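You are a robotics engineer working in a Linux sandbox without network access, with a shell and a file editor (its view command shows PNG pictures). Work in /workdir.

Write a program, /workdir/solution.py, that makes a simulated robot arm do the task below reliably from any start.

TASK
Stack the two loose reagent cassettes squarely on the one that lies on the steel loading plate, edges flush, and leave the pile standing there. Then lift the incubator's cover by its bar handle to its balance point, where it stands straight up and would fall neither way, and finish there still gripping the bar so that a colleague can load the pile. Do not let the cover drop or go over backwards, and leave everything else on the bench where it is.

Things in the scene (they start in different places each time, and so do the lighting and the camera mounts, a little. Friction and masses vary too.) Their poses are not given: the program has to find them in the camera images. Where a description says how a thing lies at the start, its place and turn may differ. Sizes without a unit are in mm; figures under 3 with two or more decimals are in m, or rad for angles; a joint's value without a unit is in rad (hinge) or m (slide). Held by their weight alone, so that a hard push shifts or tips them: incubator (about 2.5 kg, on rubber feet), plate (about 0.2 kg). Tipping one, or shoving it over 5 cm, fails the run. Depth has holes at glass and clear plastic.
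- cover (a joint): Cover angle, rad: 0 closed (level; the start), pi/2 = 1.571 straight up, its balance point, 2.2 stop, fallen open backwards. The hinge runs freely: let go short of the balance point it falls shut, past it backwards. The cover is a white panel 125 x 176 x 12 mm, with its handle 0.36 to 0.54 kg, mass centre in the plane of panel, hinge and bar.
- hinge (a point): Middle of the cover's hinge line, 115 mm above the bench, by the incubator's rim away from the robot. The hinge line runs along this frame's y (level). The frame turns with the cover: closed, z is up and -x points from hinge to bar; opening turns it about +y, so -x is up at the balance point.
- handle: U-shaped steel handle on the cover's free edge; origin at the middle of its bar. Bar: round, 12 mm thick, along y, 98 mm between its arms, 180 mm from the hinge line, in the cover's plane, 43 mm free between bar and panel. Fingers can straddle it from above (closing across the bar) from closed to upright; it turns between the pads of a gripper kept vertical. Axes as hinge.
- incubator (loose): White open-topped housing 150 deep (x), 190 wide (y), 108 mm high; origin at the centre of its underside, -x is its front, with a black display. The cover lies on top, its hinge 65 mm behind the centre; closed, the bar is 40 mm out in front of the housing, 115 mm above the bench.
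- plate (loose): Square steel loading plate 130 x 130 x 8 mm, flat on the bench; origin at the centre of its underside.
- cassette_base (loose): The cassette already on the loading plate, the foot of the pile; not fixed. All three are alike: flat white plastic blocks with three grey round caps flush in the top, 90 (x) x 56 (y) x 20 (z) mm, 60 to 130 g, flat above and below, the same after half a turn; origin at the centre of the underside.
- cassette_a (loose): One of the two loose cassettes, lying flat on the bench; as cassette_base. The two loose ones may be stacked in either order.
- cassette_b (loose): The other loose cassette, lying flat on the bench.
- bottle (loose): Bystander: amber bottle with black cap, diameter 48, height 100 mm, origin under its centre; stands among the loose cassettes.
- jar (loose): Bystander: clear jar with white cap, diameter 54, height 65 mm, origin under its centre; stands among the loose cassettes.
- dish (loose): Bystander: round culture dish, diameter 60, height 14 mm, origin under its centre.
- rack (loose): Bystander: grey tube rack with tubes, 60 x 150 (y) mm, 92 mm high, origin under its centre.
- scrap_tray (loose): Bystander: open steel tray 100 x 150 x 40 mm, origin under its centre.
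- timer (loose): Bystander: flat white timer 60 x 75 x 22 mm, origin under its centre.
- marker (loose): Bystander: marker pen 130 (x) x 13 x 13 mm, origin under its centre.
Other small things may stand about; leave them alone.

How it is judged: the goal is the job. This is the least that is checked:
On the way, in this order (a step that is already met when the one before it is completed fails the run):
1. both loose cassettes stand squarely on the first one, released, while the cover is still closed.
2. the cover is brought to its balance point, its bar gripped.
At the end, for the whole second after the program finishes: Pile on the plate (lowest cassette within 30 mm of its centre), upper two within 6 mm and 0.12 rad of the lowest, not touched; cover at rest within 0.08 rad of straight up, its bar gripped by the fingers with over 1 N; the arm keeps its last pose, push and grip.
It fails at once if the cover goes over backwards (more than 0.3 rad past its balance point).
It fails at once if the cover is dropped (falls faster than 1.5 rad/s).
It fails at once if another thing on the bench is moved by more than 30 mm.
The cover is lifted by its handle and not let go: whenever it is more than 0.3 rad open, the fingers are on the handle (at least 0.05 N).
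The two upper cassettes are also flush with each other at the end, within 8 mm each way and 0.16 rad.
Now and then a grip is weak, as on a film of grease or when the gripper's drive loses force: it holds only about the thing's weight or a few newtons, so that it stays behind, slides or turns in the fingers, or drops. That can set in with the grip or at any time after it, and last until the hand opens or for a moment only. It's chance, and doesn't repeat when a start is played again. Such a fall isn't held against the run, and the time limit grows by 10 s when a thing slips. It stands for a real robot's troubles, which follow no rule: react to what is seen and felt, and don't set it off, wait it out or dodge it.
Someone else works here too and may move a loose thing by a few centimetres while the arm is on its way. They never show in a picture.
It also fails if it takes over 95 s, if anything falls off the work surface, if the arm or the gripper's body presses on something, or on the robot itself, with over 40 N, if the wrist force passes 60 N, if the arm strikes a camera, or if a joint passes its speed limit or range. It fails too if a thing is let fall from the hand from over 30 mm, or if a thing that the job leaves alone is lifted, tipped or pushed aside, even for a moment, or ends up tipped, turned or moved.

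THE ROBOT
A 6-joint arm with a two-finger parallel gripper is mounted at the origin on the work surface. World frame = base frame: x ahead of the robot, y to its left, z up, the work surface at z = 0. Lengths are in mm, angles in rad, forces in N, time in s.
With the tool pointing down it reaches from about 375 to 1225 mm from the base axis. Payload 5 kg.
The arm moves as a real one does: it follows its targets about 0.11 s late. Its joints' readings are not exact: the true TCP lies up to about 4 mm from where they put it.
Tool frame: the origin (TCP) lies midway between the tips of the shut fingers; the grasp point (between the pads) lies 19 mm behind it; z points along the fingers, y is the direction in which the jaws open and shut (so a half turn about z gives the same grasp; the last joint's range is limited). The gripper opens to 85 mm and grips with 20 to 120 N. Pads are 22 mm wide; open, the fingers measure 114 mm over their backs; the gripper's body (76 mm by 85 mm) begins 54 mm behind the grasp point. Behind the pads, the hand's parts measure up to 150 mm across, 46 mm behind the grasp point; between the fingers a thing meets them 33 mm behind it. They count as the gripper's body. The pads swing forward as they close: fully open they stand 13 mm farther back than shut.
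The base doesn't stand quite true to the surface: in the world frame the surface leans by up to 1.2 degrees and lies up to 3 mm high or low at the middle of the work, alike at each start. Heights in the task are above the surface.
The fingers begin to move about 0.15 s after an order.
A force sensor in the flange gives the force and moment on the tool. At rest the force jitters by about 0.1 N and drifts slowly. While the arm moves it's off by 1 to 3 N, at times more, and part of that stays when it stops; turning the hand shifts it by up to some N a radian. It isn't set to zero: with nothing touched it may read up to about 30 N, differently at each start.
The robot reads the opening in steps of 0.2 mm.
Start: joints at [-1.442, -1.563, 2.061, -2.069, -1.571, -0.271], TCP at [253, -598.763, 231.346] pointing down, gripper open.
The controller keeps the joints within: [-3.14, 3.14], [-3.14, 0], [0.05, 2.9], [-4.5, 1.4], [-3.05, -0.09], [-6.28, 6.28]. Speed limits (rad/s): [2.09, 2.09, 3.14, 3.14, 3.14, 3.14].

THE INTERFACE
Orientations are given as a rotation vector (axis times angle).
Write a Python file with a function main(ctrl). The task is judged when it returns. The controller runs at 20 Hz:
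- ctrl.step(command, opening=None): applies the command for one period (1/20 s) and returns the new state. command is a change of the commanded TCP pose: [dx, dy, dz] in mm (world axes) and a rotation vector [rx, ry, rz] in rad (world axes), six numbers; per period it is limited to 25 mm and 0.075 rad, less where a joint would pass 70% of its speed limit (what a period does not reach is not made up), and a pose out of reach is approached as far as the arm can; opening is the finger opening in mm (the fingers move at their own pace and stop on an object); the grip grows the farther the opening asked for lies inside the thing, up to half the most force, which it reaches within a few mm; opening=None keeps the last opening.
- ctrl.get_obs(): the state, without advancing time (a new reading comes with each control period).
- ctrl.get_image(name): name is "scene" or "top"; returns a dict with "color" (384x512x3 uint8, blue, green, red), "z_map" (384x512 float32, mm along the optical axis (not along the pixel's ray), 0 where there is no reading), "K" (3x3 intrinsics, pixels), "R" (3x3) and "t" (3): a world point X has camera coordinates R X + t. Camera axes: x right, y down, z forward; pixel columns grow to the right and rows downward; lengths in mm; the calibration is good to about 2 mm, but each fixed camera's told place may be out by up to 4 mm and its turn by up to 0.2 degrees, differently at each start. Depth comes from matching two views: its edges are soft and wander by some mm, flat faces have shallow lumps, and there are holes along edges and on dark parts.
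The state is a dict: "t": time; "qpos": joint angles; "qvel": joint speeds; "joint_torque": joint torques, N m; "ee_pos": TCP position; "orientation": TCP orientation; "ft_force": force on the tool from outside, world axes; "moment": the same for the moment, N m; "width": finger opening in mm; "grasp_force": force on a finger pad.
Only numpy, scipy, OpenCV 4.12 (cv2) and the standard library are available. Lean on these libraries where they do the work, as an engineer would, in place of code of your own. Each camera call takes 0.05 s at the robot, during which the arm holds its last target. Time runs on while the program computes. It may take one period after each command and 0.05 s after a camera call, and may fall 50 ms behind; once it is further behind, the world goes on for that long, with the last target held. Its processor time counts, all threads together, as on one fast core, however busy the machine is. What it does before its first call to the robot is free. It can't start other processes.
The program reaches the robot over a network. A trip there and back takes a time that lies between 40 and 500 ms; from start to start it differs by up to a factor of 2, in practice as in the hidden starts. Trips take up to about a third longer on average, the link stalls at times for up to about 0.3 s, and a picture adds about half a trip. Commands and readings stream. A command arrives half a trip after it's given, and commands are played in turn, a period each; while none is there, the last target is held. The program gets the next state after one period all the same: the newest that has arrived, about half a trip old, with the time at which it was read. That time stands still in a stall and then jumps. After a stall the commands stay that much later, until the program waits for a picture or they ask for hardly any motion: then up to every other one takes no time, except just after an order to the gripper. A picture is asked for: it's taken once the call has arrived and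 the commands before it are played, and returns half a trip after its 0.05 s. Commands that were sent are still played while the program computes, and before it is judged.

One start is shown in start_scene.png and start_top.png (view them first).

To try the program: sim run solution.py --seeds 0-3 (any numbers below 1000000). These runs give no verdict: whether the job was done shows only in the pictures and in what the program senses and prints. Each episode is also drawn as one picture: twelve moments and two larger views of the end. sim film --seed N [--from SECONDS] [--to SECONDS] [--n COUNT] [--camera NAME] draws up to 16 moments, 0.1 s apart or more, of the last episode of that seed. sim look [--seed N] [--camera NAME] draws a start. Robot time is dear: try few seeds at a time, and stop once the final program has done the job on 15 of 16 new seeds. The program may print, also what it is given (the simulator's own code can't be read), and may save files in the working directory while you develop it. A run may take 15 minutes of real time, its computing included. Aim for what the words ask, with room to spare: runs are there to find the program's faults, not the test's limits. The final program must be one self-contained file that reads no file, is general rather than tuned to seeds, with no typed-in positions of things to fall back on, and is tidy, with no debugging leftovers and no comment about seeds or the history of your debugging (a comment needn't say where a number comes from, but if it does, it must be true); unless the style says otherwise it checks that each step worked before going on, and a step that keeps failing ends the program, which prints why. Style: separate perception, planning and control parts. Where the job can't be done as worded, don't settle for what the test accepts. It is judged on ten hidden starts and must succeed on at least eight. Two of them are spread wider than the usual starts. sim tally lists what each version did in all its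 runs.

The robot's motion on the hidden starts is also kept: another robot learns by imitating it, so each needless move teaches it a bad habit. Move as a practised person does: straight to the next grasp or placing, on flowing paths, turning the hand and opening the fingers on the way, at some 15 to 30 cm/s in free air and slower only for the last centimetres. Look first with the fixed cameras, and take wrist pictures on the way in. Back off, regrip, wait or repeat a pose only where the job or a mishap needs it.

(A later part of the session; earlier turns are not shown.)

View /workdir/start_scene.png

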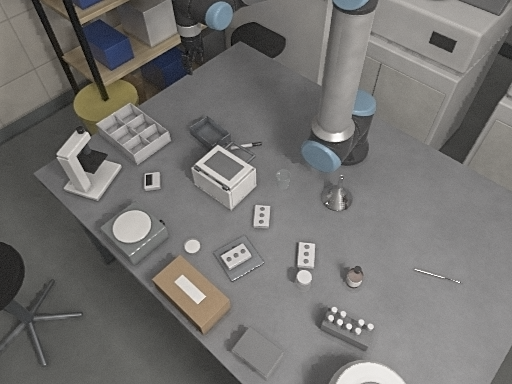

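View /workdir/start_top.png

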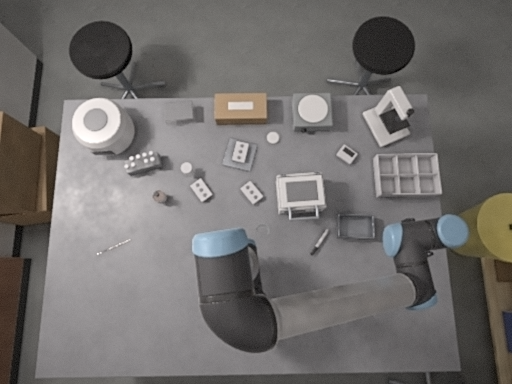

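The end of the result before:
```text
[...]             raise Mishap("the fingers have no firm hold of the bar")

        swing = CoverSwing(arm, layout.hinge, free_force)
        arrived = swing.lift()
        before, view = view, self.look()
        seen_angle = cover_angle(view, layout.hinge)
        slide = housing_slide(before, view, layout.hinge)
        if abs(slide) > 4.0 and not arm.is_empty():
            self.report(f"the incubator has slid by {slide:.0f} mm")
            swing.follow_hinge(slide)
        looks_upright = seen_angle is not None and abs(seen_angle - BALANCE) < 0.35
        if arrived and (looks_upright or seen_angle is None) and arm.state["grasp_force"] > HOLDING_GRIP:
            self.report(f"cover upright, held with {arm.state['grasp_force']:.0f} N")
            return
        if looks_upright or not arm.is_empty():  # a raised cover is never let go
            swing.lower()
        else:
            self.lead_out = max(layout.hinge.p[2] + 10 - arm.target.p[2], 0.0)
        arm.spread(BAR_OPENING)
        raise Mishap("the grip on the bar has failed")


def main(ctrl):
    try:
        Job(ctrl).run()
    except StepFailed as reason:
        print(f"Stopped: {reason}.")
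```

```bash
cd /workdir && sed -n 328,415p solution.py; sim tally | tail -40; awk 'length>112{print FILENAME": "FNR": "length}' solution.py; cat logwrap.py
```

```text
        if unturned_score > max(score - 0.08, MIN_SCORE):
            return unturned, unturned_score
        return (pose, score) if score > MIN_SCORE else (None, 0.0)


CASSETTE = Outline((CASSETTE_LENGTH, CASSETTE_WIDTH), CASSETTE_HEIGHT,
                   [Outline.disc(k * CAP_PITCH, CAP_RADIUS) for k in (-1, 0, 1)])
COVER = Outline(PANEL_SIZE, BAR_THICKNESS, [Outline.box(WINDOW_SIZE, -1.0)])

TOP_HEIGHTS = [CASSETTE_HEIGHT] + [PLATE_HEIGHT + n * CASSETTE_HEIGHT for n in (1, 2, 3)]
FLUSH_DISTANCE, FLUSH_ANGLE = 3.0, 0.06
MAX_LEAN = 0.55
MAX_LEVEL_TILT = 0.08  # a smaller tilt is taken for measuring error


def face_points(view, pose):
    """Depth points, in a cassette's frame, on the part of its top that is in sight."""
    points = pose.local(view.surface(pose.place(CASSETTE.face)))
    return points[np.abs(points[:, 2]) < 14]


def fit_cassette(view, guess):
    """Pose and score of a cassette that lies level or leans: turn from edges, height from depth."""
    points = face_points(view, guess)
    if len(points) < 40:
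        return guess, 0.0
    guess = view.onto(guess, guess @ Pose.of(z=np.median(points[:, 2])))
    level, level_score = CASSETTE.fit(view, view.onto(guess, Pose.of(z=guess.p[2])))
    leaning, score = CASSETTE.fit(view, guess, ANY_TURN)
    raised = leaning.p[2] > CASSETTE_HEIGHT + 15 * leaning.tilt  # it cannot lean into the bench
    if not (raised and MAX_LEVEL_TILT < leaning.tilt < MAX_LEAN and score > level_score + 0.04):
        return level, level_score
    points = face_points(view, leaning)
    if len(points) < 40 or np.median(np.abs(points[:, 2])) > 4.0:
        return level, level_score
    return view.onto(leaning, leaning @ Pose.of(z=np.median(points[:, 2]))), score


def find_cassettes(view, bands, may_lean=False):
    """Poses of the cassettes whose tops lie in some bands of height, the clearest first."""
    fits = []
    for patch in (patch for band in bands for patch in view.patches(*band, min_pixels=60)):
        middle, spread = np.median(patch, 0), np.ptp(patch[:, :2], axis=0).max() / 2
        if spread > 130:
            continue
        slope = plane_frame(fit_plane(patch), middle) @ Pose.of(*middle[:2])
        planes = [Pose.of(*middle)] + ([slope] if may_lean and 0.12 < slope.tilt < MAX_LEAN else [])
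        count = 3 if spread > 60 or may_lean else 1
        for plane in planes:
            guesses = CASSETTE.guesses(view, plane, max(spread - 15, 30), count)
            fits += [fit_cassette(view, guess) for guess in guesses]
    poses = []
    for pose, score in sorted(fits, key=lambda fit: -fit[1]):
        if score > CLEAR_SCORE and not any(same_place(pose, other) for other in poses):
            poses.append(pose)
    return poses


def same_place(a, b):
    """Whether two cassette poses claim the same room."""
    return misfit(a, b)[0] < CASSETTE_WIDTH - 10 and abs(a.p[2] - b.p[2]) < CASSETTE_HEIGHT / 2


def at_rest(view, pose):
    """A level cassette put at the exact height of what it evidently lies on."""
    height = min(TOP_HEIGHTS, key=lambda z: abs(z - pose.p[2]))
    if pose.tilt > 1e-3 or abs(height - pose.p[2]) > 6:
        return pose
    return view.onto(pose, Pose.of(z=height))


def lies_at_rest(pose):
    """Whether a cassette's height is known exactly, from what it lies on."""
    return pose.tilt < 1e-3 and np.isclose(pose.p[2], TOP_HEIGHTS).any()


def has_gone(view, pose):
    """Whether the camera sees through part of the place where a flat top face was."""
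    return np.mean(view.gap(pose.place(CASSETTE.face)[None]) > 14) > 0.06


def plate_evidence(view, pose):
    """Mean height of a cassette and its near surroundings, which the plate raises."""
    area = rectangle_points(CASSETTE_LENGTH + 30, CASSETTE_WIDTH + 50, 4.0)
    heights = view.surface(Pose.of(*pose.p[:2], 10.0, pose.yaw).place(area))[:, 2]
    return heights[heights < 38].mean()


versions 1-3: 19 runs
version 4, dev.py: 2 runs, on seeds 0-1; peak wrist force 24 N, highest fall 1 mm, largest shift of a thing to be left alone 9 mm
version 5, dev.py: 4 runs, on seeds 2-5; peak wrist force 19 N, highest fall 0 mm, largest shift of a thing to be left alone 9 mm
version 6, dev.py: 4 runs, on seeds 6-9; peak wrist force 32 N, highest fall 0 mm, largest shift of a thing to be left alone 9 mm
version 7, exp.py: 1 runs, on seeds 6; peak wrist force 60 N, highest fall 0 mm, largest shift of a thing to be left alone 0 mm
version 8, exp.py: 1 runs, on seeds 6; peak wrist force 54 N, highest fall 0 mm, largest shift of a thing to be left alone 0 mm
version 9, exp.py: 1 runs, on seeds 9; peak wrist force 47 N, highest fall 0 mm, largest shift of a thing to be left alone 8 mm
version 10, dev.py: 4 runs, on seeds 10-13; peak wrist force 15 N, highest fall 0 mm, largest shift of a thing to be left alone 9 mm
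version 11, inj.py: 2 runs, on seeds 14-15; peak wrist force 108 N, highest fall 60 mm, largest shift of a thing to be left alone 9 mm
version 12, inj.py: 4 runs, on seeds 15-18; peak wrist force 18 N, highest fall 108 mm, largest shift of a thing to be left alone 10 mm
version 13, inj.py: 2 runs, on seeds 19-20; peak wrist force 29 N, highest fall 80 mm, largest shift of a thing to be left alone 8 mm
version 14, inj.py: 2 runs, on seeds 21-22; peak wrist force 38 N, highest fall 0 mm, largest shift of a thing to be left alone 9 mm
version 15, inj.py: 1 runs, on seeds 22; peak wrist force 14 N, highest fall 0 mm, largest shift of a thing to be left alone 8 mm
The program as it stands hasn't run.


# ---- development logging wrapper
_main = main
def main(ctrl):
    import pickle, time, traceback
    log = []
    class W:
        def step(s, c, opening=None):
            o = ctrl.step(c, opening=opening); log.append(('step', np.array(c), opening, o, time.process_time())); return o
        def get_obs(s):
            o = ctrl.get_obs(); log.append(('obs', o)); return o
        def get_image(s, n):
            t0 = time.process_time(); im = ctrl.get_image(n); log.append(('img', n, im, ctrl.get_obs(), time.process_time())); return im
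    np.set_printoptions(precision=2, suppress=True, linewidth=200)
    G = globals(); J = {}
    def T(): return f"  [{J['job'].arm.state['t']:.1f}]"
    def wrap(owner, nm, after):
        f = owner[nm] if isinstance(owner, dict) else getattr(owner, nm)
        def g(*a, **k):
            r = f(*a, **k); after(r, *a, **k); return r
        owner.__setitem__(nm, g) if isinstance(owner, dict) else setattr(owner, nm, g)
    wrap(Job, '__init__', lambda r, s, c: J.update(job=s))
    def held(r, view, ex):
        if r[0] is None: return print(T(), 'held none')
        tu = CASSETTE.fit(view, r[0], PITCH)
        print(T(), 'held', ex.local(r[0].p), r[1], 'pitch', round(np.linalg.norm(ex.turn_to(tu[0])), 3), 'score', round(tu[1], 2), 'dz', round(np.median(face_points(view, r[0])[:, 2]), 1))
    wrap(G, 'find_held', held)
    def loc(r, s, view, ex, radius, max_turn=9):
        if 'job' in J and radius == 60:
            m = r[0] and misfit(r[0], ex)
            if r[0] is None or m[0] > 1.2 or m[1] > .02: print(T(), 'locate z', round(ex.p[2]), r[0] and np.array([*m, r[1]]))
    wrap(Outline, 'locate', loc)
    def fd(s, d, f, _f=Arm.feel_down):
        z = s.target.p[2]; _f(s, d, f); print(T(), 'touch', round(s.hand.p[2] - z, 1), 'of', d, 'F', round(s.force[2] - f[2], 1))
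    Arm.feel_down = fd
    def gr(r, s, w):
        (not r) and print(T(), 'grip', r, round(s.state['width'], 1), round(s.state['grasp_force']))
    wrap(Arm, 'grip', gr)
    sw = []
    wrap(CoverSwing, 'step', lambda r, s, a, *b, **k: sw.append([a, *s.give, *((s.arm.force - s.free_force) @ s.axes)]))
    def ca(r, view, h):
        a = np.array(sw); print(T(), 'angle', r and round(r, 3), 'give', a[-1, 1:3], 'Fmin', a[:, 3:].min(0), 'Fmax', a[:, 3:].max(0), 'Fend', a[-1, 3:]); sw.clear()
    wrap(G, 'cover_angle', ca)
    def fh(r, view):
        if 'job' in J and r and misfit(r, J['job'].layout.hinge)[0] > 1.5: print(T(), 'hinge moved', np.array(misfit(r, J['job'].layout.hinge)))
    wrap(G, 'find_hinge', fh)
    def fp(r, s, view):
        if len(s.pile) > 1:
            p, sc = CASSETTE.fit(view, s.pile[-1])
            if sc > .55: print(T(), 'pile', len(s.pile), np.round(np.array([*misfit(p, s.pile[0]), sc]) * [1, 100, 1], 2))
    wrap(Layout, 'follow_pile', fp)
    def cg(r, c, g, o):
        if r.cost > 7.5 and 'job' in J: print(T(), 'grasp', r.hand.p, round(r.hand.tilt, 2), r.opening, round(r.cost))
    wrap(G, 'choose_grasp', cg)
    name = f'data/r_{int(time.time()*1000)}.pkl'
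    try:
        _main(W())
    except Exception:
        print(traceback.format_exc())
    finally:
        print('LOG', name); pickle.dump(log, open(name, 'wb'))
```

```bash
cd /workdir && sim tally --help; sim --help; sim tally | head -20; ls; ls data | wc -l; ls data | tail -30
```

```text
usage: sim tally [-h] [program]

positional arguments:
  program

options:
  -h, --help  show this help message and exit
usage: sim [-h] {run,look,film,tally} ...

positional arguments:
  {run,look,film,tally}

options:
  -h, --help            show this help message and exit
versions 1-3: 19 runs
version 4, dev.py: 2 runs, on seeds 0-1; peak wrist force 24 N, highest fall 1 mm, largest shift of a thing to be left alone 9 mm
version 5, dev.py: 4 runs, on seeds 2-5; peak wrist force 19 N, highest fall 0 mm, largest shift of a thing to be left alone 9 mm
version 6, dev.py: 4 runs, on seeds 6-9; peak wrist force 32 N, highest fall 0 mm, largest shift of a thing to be left alone 9 mm
version 7, exp.py: 1 runs, on seeds 6; peak wrist force 60 N, highest fall 0 mm, largest shift of a thing to be left alone 0 mm
version 8, exp.py: 1 runs, on seeds 6; peak wrist force 54 N, highest fall 0 mm, largest shift of a thing to be left alone 0 mm
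version 9, exp.py: 1 runs, on seeds 9; peak wrist force 47 N, highest fall 0 mm, largest shift of a thing to be left alone 8 mm
version 10, dev.py: 4 runs, on seeds 10-13; peak wrist force 15 N, highest fall 0 mm, largest shift of a thing to be left alone 9 mm
version 11, inj.py: 2 runs, on seeds 14-15; peak wrist force 108 N, highest fall 60 mm, largest shift of a thing to be left alone 9 mm
version 12, inj.py: 4 runs, on seeds 15-18; peak wrist force 18 N, highest fall 108 mm, largest shift of a thing to be left alone 10 mm
version 13, inj.py: 2 runs, on seeds 19-20; peak wrist force 29 N, highest fall 80 mm, largest shift of a thing to be left alone 8 mm
version 14, inj.py: 2 runs, on seeds 21-22; peak wrist force 38 N, highest fall 0 mm, largest shift of a thing to be left alone 9 mm
version 15, inj.py: 1 runs, on seeds 22; peak wrist force 14 N, highest fall 0 mm, largest shift of a thing to be left alone 8 mm
The program as it stands hasn't run.
a1.py
a2.py
a3.py
a4.py
build.sh
data
dev.py
exp.py
grab.py
inj.py
inject.py
logwrap.py
out.txt
pics
plot.py
solution.py
src
start_scene.png
start_top.png
t1.py
t2.py
t3.py
t4.py
t5.py
t6.py
t7.py
t8.py
t9.py
v.py
44
g_1799219216386.pkl
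g_1799219216568.pkl
g_1_6930.pkl
g_2_6934.pkl
r_1799219401334.pkl
r_1799220370009.pkl
r_1799220370182.pkl
r_1799220472498.pkl
r_1799220472500.pkl
r_1799220472565.pkl
r_1799220472597.pkl
r_1799220919415.pkl
r_1799220919467.pkl
r_1799220919655.pkl
r_1799220919818.pkl
r_1799221506984.pkl
r_1799221507026.pkl
r_1799221507397.pkl
r_1799221507509.pkl
r_1799221596922.pkl
r_1799221597026.pkl
r_1799221732303.pkl
r_1799221732369.pkl
r_1799221732457.pkl
r_1799221732562.pkl
r_1799221862656.pkl
r_1799221862985.pkl
r_1799222044500.pkl
r_1799222044796.pkl
r_1799222136492.pkl
```

```bash
cd /workdir && cat > t10.py <<'E'
import pickle,sys,glob,cv2,numpy as np
rows=[]
for i in sys.argv[1:]:
    f=glob.glob(f'data/r_*{i}.pkl')[0]
    log=pickle.load(open(f,'rb'))
    ims=[e for e in log if e[0]=='img' and e[1]=='scene']
    a,b=ims[0][2]['color'],ims[-1][2]['color']
    d=np.clip(128+2*(cv2.GaussianBlur(b,(3,3),0).astype(int)-cv2.GaussianBlur(a,(3,3),0)),0,255).astype(np.uint8)
    rows.append(np.hstack([a,b,d]))
cv2.imwrite('pics/z.png',np.vstack(rows))
E
python3 t10.py 506984 507026 507397 507509; cat out.txt | head -60
```

View /workdir/pics/z.png

```text
seed 10: ran (25.48 s, 0.67 s of it while the program computed)
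  peaks (forces smoothed over 0.04 s; joint_speed as a share of its limit): {'wrist_N': 12.81, 'joint_speed': 0.39}
  printed:
      [7.4] held [-3.05  2.52 -0.  ] True pitch 0.006 score 0.36 dz 0.7
      [8.6] touch 0.2 of 4.2 F 6.3
    9.1 s: cassette stacked, 0.3 mm off
      [11.8] pile 2 [0.54 0.33 0.82]
      [15.3] held [0.73 2.02 0.  ] True pitch 0.011 score 0.44 dz 0.9
      [16.5] touch 0.4 of 4.2 F 8.8
    17.0 s: cassette stacked, 0.8 mm off
      [19.5] pile 3 [0.77 0.35 0.82]
      [24.1] upright True give [0.76 0.01] Fmin [-6.01 -1.75 -4.97] Fmax [5.81 4.45 2.56] Fend [-1.72  2.96  2.56]
    24.1 s: cover upright, held with 15 N
    LOG data/r_1799221507509.pkl
seed 11: ran (27.47 s, 0.63 s of it while the program computed)
  peaks (forces smoothed over 0.04 s; joint_speed as a share of its limit): {'wrist_N': 13.02, 'joint_speed': 0.31}
  printed:
      [0.6] grasp [-28.   0. -17.] 0.0 76.0 10
      [5.1] grasp [-28.   0. -17.] 0.0 76.0 10
      [9.5] held [ 2.28  0.76 -0.  ] True pitch 0.018 score 0.57 dz -2.6
      [10.7] touch 0.8 of 4.2 F 10.3
    11.2 s: cassette stacked, 0.9 mm off
      [13.4] pile 2 [0.86 0.13 0.65]
      [17.0] held [-0.88  1.05 -0.  ] True pitch 0.024 score 0.37 dz -2.2
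      [18.2] touch 0.6 of 4.2 F 7.2
    18.9 s: cassette stacked, 0.2 mm off
      [21.4] pile 3 [0.44 0.18 0.75]
      [26.1] upright True give [ 1.75 -0.03] Fmin [-9.24 -4.64 -4.53] Fmax [2.71 0.65 3.86] Fend [-1.05 -4.41  0.33]
    26.1 s: cover upright, held with 41 N
    LOG data/r_1799221507026.pkl
seed 12: ran (28.03 s, 0.97 s of it while the program computed)
  peaks (forces smoothed over 0.04 s; joint_speed as a share of its limit): {'wrist_N': 15.07, 'joint_speed': 0.35}
  printed:
      [10.4] held [ 1.05 -1.32 -0.  ] True pitch 0.003 score 0.44 dz 0.1
      [11.9] touch -0.4 of 4.2 F 4.4
    12.5 s: cassette stacked, 1.0 mm off
      [14.3] pile 2 [0.95 0.01 0.9 ]
      [17.4] pile 2 [0.82 0.15 0.61]
      [17.4] held [-0.38 -1.19  0.  ] True pitch 0.003 score 0.49 dz 0.2
      [18.9] touch -0.2 of 4.2 F 9.1
    19.4 s: cassette stacked, 1.1 mm off
      [21.8] pile 3 [1.03 0.   0.89]
      [26.6] upright True give [0.9 0. ] Fmin [-9.17 -2.7  -4.88] Fmax [6.7  2.5  3.05] Fend [-1.42  0.9   0.81]
    26.6 s: cover upright, held with 42 N
    LOG data/r_1799221506984.pkl
seed 13: ran (27.92 s, 0.78 s of it while the program computed)
  peaks (forces smoothed over 0.04 s; joint_speed as a share of its limit): {'wrist_N': 15.45, 'joint_speed': 0.41}; upsets: ['cassette_a was moved 32 mm at 4.0 s']
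  printed:
      [5.3] locate z 20 [32.03  0.    0.51]
      [8.8] locate z 28 [1.32 0.   0.33]
      [8.8] held [-1.75  1.63 -0.  ] True pitch 0.041 score 0.34 dz -0.2
      [10.3] touch -0.7 of 4.2 F 6.0
    10.9 s: cassette stacked, 1.0 mm off
      [12.8] pile 2 [0.96 1.21 0.81]
      [16.4] locate z 48 [1.44 0.   0.33]
      [16.4] held [-0.51  0.49  0.  ] True pitch 0.005 score 0.34 dz 0.3
      [18.0] touch -0.8 of 4.2 F 6.7
    18.6 s: cassette stacked, 0.9 mm off
      [21.4] pile 3 [0.83 0.5  0.85]
      [26.5] upright True give [0.97 0.01] Fmin [-11.76  -1.78  -5.59] Fmax [7.08 4.79 5.52] Fend [-1.04  3.71  0.28]
```

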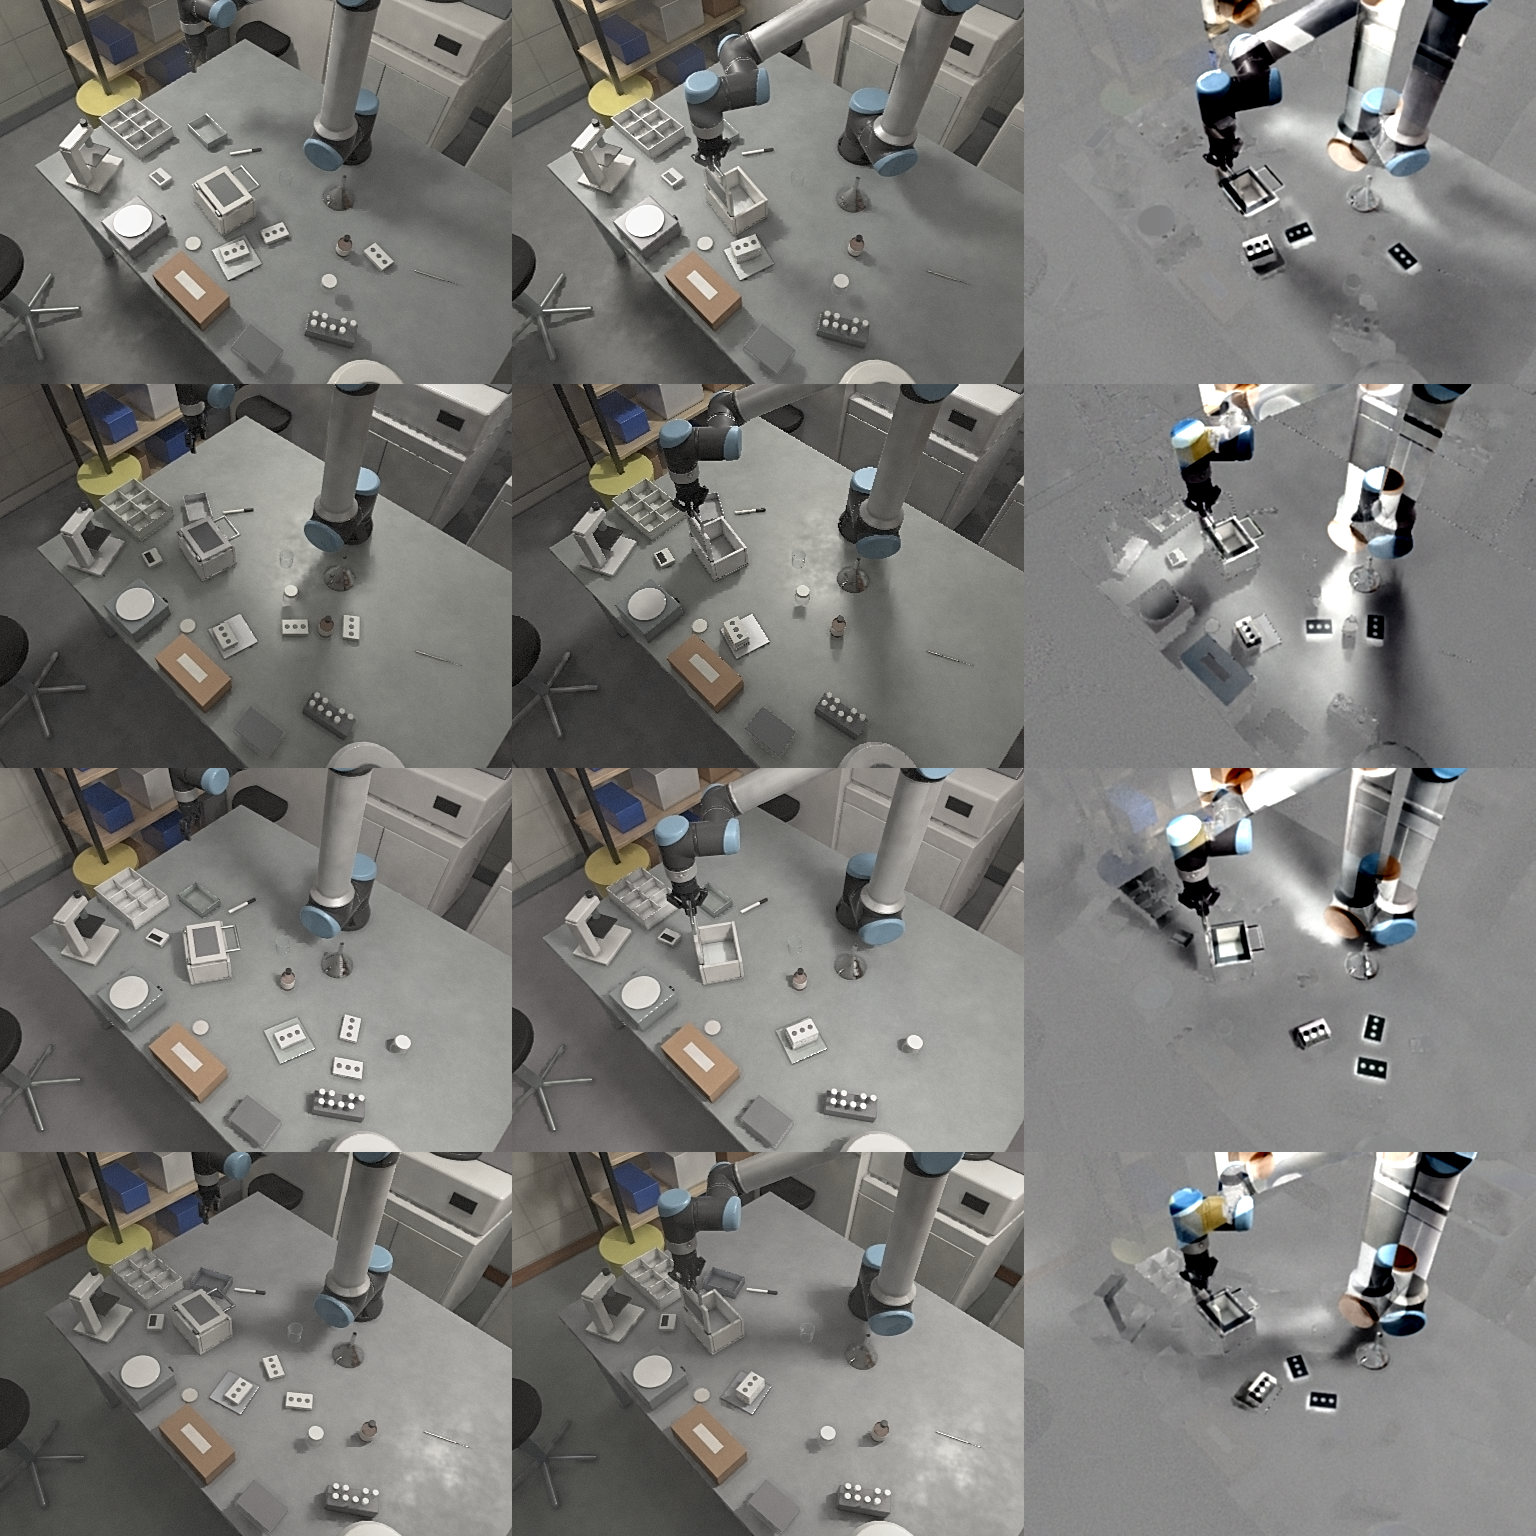

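```bash
cd /workdir && cat > still.py <<'E'
import numpy as np
def main(ctrl):
    for _ in range(40): ctrl.step(np.zeros(6))
E
sim run still.py --seeds 22; sim tally still.py | tail -3; diff <(sed -n 1,2000p exp.py | tail -150) <(tail -150 dev.py) | head -80
```

```text
seed 22: ran (3.41 s)
  peaks (forces smoothed over 0.04 s; joint_speed as a share of its limit): {'wrist_N': 0.03, 'joint_speed': 0.0}
seed 22 drawn, picture: /workdir/pics/film_48_22.png
1 run
version 14, inj.py: 2 runs, on seeds 21-22; peak wrist force 38 N, highest fall 0 mm, largest shift of a thing to be left alone 9 mm
version 15, inj.py: 1 runs, on seeds 22; peak wrist force 14 N, highest fall 0 mm, largest shift of a thing to be left alone 8 mm
version 16, still.py as it stands: 1 runs, on seeds 22; peak wrist force 0 N, highest fall 0 mm, largest shift of a thing to be left alone 0 mm
0a1,2
>         Returns a picture taken as the fingers open."""
>         arm = self.arm
2c4
<         self.carry(goal.moved(UP * doubt), grip, lead_in=15.0)
---
>         self.carry(goal.moved(UP * doubt), grip, lead_in=UP * 15.0)
7,8c9,10
<         if not arm.hold(1.5, lambda: arm.state["width"] > RELEASE_OPENING - 3.0):
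<             raise StepFailed("the fingers do not open")
---
>         if arm.state["width"] < RELEASE_OPENING - 3.0:
>             arm.spread(RELEASE_OPENING)
18,19c20,22
<         _, view = self.look_for(layout.follow_pile, "the pile")
<         if arm.empty():
---
>         # Pile and cassette are measured in one picture, so the camera's errors cancel.
>         _, view = self.look_for("the pile", lambda view: arm.is_empty() or layout.follow_pile(view))
>         if arm.is_empty():
23c26,28
<             self.set_down(origin, grip, doubt=20.0 if held is None else 3.0)
---
>             spot = choose_parking(self.vacated, arm.hand @ grip, grip, layout.obstacles())
>             self.set_down(spot, grip, doubt=20.0 if held is None else 7.0)
>             layout.loose.append(spot)
25c30
<         grip = arm.hand.inverse() @ held
---
>         certain = as_gripped and lies_at_rest(origin) and not arm.grip_faltered
27c32
<         view = self.set_down(goal, grip, doubt=0.5 if as_gripped and lies_at_rest(origin) else 7.0)
---
>         view = self.set_down(goal, arm.hand.inverse() @ held, doubt=0.6 if certain else 7.0)
32,33c37
<             view = self.look()
<             placed, _ = CASSETTE.locate(view, goal, 30, max_turn=0.5)
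---
>             placed, _ = CASSETTE.locate(self.look(), goal, 30, max_turn=0.5)
41c45
<         print(f"{arm.state['t']:.1f} s: cassette stacked, {distance:.1f} mm and {angle:.3f} rad off")
---
>         self.report(f"cassette stacked, {distance:.1f} mm off")
43c47
<     # The cover
---
>     # ---- The cover
45a50
>         """Check the pile on the way in, grip the bar, and swing the cover upright."""
47,49c52,54
<         self.travel(self.way_round(bar_grasp(layout.hinge)).moved(UP * BAR_HOVER), BAR_OPENING)
<         layout.hinge, view = self.look_for(find_hinge, "the closed cover")
<         if not layout.follow_pile(view) and layout.has_gone(view, layout.pile[-1]):
---
>         self.travel(bar_grasp(layout.hinge).moved(UP * BAR_HOVER), BAR_OPENING)
>         layout.hinge, view = self.look_for("the closed cover", find_hinge)
>         if not layout.follow_pile(view) and has_gone(view, layout.pile[-1]):
54,55c59
<         self.travel(self.way_round(bar_grasp(layout.hinge)), BAR_OPENING, lead_in=BAR_GRIP_DEPTH + 15)
< 
---
>         self.travel(bar_grasp(layout.hinge), BAR_OPENING, lead_in=UP * (BAR_GRIP_DEPTH + 15))
58d61
<             arm.spread(BAR_OPENING)
59a63
> 
61,65c65,74
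<         if swing.to(np.pi / 2):
<             swing.relax()
<         angle = cover_angle(self.look(), layout.hinge)
<         if swing.holds_bar() and abs(angle - np.pi / 2) < 0.2:
<             print(f"{arm.state['t']:.1f} s: cover upright, held with {arm.state['grasp_force']:.0f} N")
---
>         arrived = swing.lift()
>         before, view = view, self.look()
>         seen_angle = cover_angle(view, layout.hinge)
>         slide = housing_slide(before, view, layout.hinge)
>         if abs(slide) > 4.0 and not arm.is_empty():
>             self.report(f"the incubator has slid by {slide:.0f} mm")
>             swing.follow_hinge(slide)
```

```bash
cd /workdir && grep -n "def run" -A22 exp.py; tail -50 exp.py; ls -lt pics | head -50
```

```text
916:    def run(self):
917-        for _ in range(MAX_MISHAPS):
918-            try:
919-                if len(self.layout.pile) + len(self.layout.loose) < 3:
920-                    self.find_lost_cassette()
921-                while self.layout.loose:
922-                    self.place(*self.pick())
923-                return self.raise_cover()
924-            except Mishap as mishap:
925-                print(f"{self.arm.state['t']:.1f} s: {mishap}")
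926-        raise StepFailed(f"{MAX_MISHAPS} mishaps in one job")
927-
928-    # Moving and looking
929-
930-    def travel(self, goal, opening, without=None, lead_in=0.0):
931-        """Take the empty hand to a goal. Only the last `lead_in` mm may come near things."""
932-        arm = self.arm
933-        shape = np.vstack([hand_points(width) for width in {arm.opening, opening}])
934-        path = arch_path(arm.target, goal, shape, self.layout.obstacles(without), self.lead_out, lead_in)
935-        arm.follow(path, opening, open_after=self.lead_out + 15.0 * (self.lead_out > 0),
936-                   arrival_speed=45.0 if lead_in else Path.SPEED)
937-        self.lead_out = 0.0
938-
        self.rolled += np.interp(push[0],[-4,0,4],self.ROLLS) * (angle - self.angle)
        self.angle = angle
        shift = (BAR_REACH * (self.directions(angle)[0] - self.directions(0.0)[0])
                 + self.give @ self.directions(angle) + UP * self.rolled)
        self.arm.step(self.start.moved(shift))
        self.sent.append((self.arm.target.p, angle, self.give))

    def to(self, goal, watch=True):
        """Swing to an angle. If the bar is lost on the way, brake and return False."""
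        for angle in swing_schedule(self.angle, goal):
            if watch and self.arm.empty():
                for braking in self.angle + (angle - self.angle) * np.cumsum([0.8, 0.6, 0.4, 0.2]):
                    self.step(braking)
                return False
            self.step(angle)
        return True

    def relax(self):
        """Let the readings catch up and the last of the strain go."""
        for _ in range(round(1.5 / PERIOD)):
            push = self.directions(self.angle) @ (self.arm.force - self.free_force)
            if np.abs(push).max() < 2 * self.DEAD_BAND and np.linalg.norm(self.arm.hand.p - self.arm.target.p) < 2.0:
                return
            self.step(self.angle)


def main(ctrl):
    try:
        Job(ctrl).run()
    except StepFailed as reason:
        print(f"Stopped: {reason}.")
def main(ctrl):
    global SQUEEZE,SPD
    np.set_printoptions(precision=1, suppress=True, linewidth=220)
    j=Job(ctrl); arm=j.arm; lay=j.layout
    j.travel(j.way_round(bar_grasp(lay.hinge)).moved(UP*BAR_HOVER),BAR_OPENING); j.look(); lay.hinge=find_hinge(j.look())
    j.travel(j.way_round(bar_grasp(lay.hinge)),BAR_OPENING,lead_in=38); home=arm.target
    for k,(SPD,roll,rt,kt) in enumerate([(.7,(0,5.5,7),2,8),(.7,(-2,5,9),2,8),(.7,(0,6,6),1,7)]):
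      for off in(-1,.5):
        arm.follow(straight_path(arm.target,home.moved(lay.hinge.R[:,0]*off))); arm.hold(.3); f0=arm.force
        sq=.9; arm.opening=arm.opening
        while arm.opening>12-sq: arm.step(opening=max(arm.opening-2,12-sq))
        arm.hold(.6); g=arm.state['grasp_force']
        CoverSwing.ROLLS,CoverSwing.PUSH,CoverSwing.KT=roll,rt,kt
        s=CoverSwing(arm,lay.hinge,f0); R=[]; st=s.step
        def step(a): st(a); R.append([a,*((arm.force-f0)@s.axes)[[0,2]],s.give[0],s.rolled])
        s.step=step; s.to(np.pi/2); s.relax(); U=np.array(R); R.clear()
        print(sq,roll,rt,kt,'off',off,'g',round(g),'n',len(U),'give/rolled',U[-1,3:]); print('   x',U[::4,1]); print('   z',U[::4,2],flush=True)
        CoverSwing.ROLLS=(0,0,0); s.to(0.14); D=np.array(R); z=arm.target.p[2]; arm.feel_down(50,f0); arm.hold(.3); print('   Fend',arm.force-f0); arm.spread(24.)
        print('   down',D[-1,3:],D[::8,1],D[::8,2],'felt',round(arm.hand.p[2]-z,1),'above home',round(arm.hand.p[2]-home.p[2],1),flush=True)
total 72040
-rw-r--r-- 1 agent agent 1128963 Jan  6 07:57 film_48_22.png
-rw-r--r-- 1 agent agent 3792939 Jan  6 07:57 z.png
-rw-r--r-- 1 agent agent 1642242 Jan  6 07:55 film_47_22.png
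-rw-r--r-- 1 agent agent 1912410 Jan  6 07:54 film_46_22.png
-rw-r--r-- 1 agent agent 1922609 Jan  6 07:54 film_46_21.png
-rw-r--r-- 1 agent agent 2037340 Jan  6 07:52 film_44_20.png
-rw-r--r-- 1 agent agent 1991184 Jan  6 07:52 film_44_19.png
-rw-r--r-- 1 agent agent 2016548 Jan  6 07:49 film_42_18.png
-rw-r--r-- 1 agent agent 1989397 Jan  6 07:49 film_42_17.png
-rw-r--r-- 1 agent agent 1872442 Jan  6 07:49 film_42_16.png
-rw-r--r-- 1 agent agent 1988988 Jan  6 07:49 film_42_15.png
-rw-r--r-- 1 agent agent 1196451 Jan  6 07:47 part_0_15.png
-rw-r--r-- 1 agent agent 1979216 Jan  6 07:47 film_38_15.png
-rw-r--r-- 1 agent agent 1966241 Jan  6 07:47 film_38_14.png
-rw-r--r-- 1 agent agent 1949403 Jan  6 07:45 film_36_13.png
-rw-r--r-- 1 agent agent 2016664 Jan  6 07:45 film_36_12.png
-rw-r--r-- 1 agent agent 1998571 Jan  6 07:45 film_36_11.png
-rw-r--r-- 1 agent agent 1962716 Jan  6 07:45 film_36_10.png
-rw-r--r-- 1 agent agent 1913804 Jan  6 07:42 film_32_9.png
-rw-r--r-- 1 agent agent 1900834 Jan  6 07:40 film_31_6.png
-rw-r--r-- 1 agent agent 1903434 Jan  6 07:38 film_30_6.png
-rw-r--r-- 1 agent agent 2012885 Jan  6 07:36 film_29_9.png
-rw-r--r-- 1 agent agent 2007898 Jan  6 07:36 film_29_8.png
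-rw-r--r-- 1 agent agent 1950574 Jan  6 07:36 film_29_7.png
-rw-r--r-- 1 agent agent 1988097 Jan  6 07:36 film_29_6.png
-rw-r--r-- 1 agent agent 2051176 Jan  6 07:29 film_25_5.png
-rw-r--r-- 1 agent agent 2005284 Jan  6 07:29 film_25_4.png
-rw-r--r-- 1 agent agent 1958761 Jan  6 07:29 film_25_3.png
-rw-r--r-- 1 agent agent 1962245 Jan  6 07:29 film_25_2.png
-rw-r--r-- 1 agent agent 1995683 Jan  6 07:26 film_21_1.png
-rw-r--r-- 1 agent agent 1999306 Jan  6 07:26 film_21_0.png
-rw-r--r-- 1 agent agent 1883606 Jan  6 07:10 film_19_0.png
-rw-r--r-- 1 agent agent 3408989 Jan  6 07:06 all.png
-rw-r--r-- 1 agent agent 2464930 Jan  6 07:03 v2.png
-rw-r--r-- 1 agent agent 2459830 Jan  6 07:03 v1.png
-rw-r--r-- 1 agent agent 2450446 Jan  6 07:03 v0.png
```

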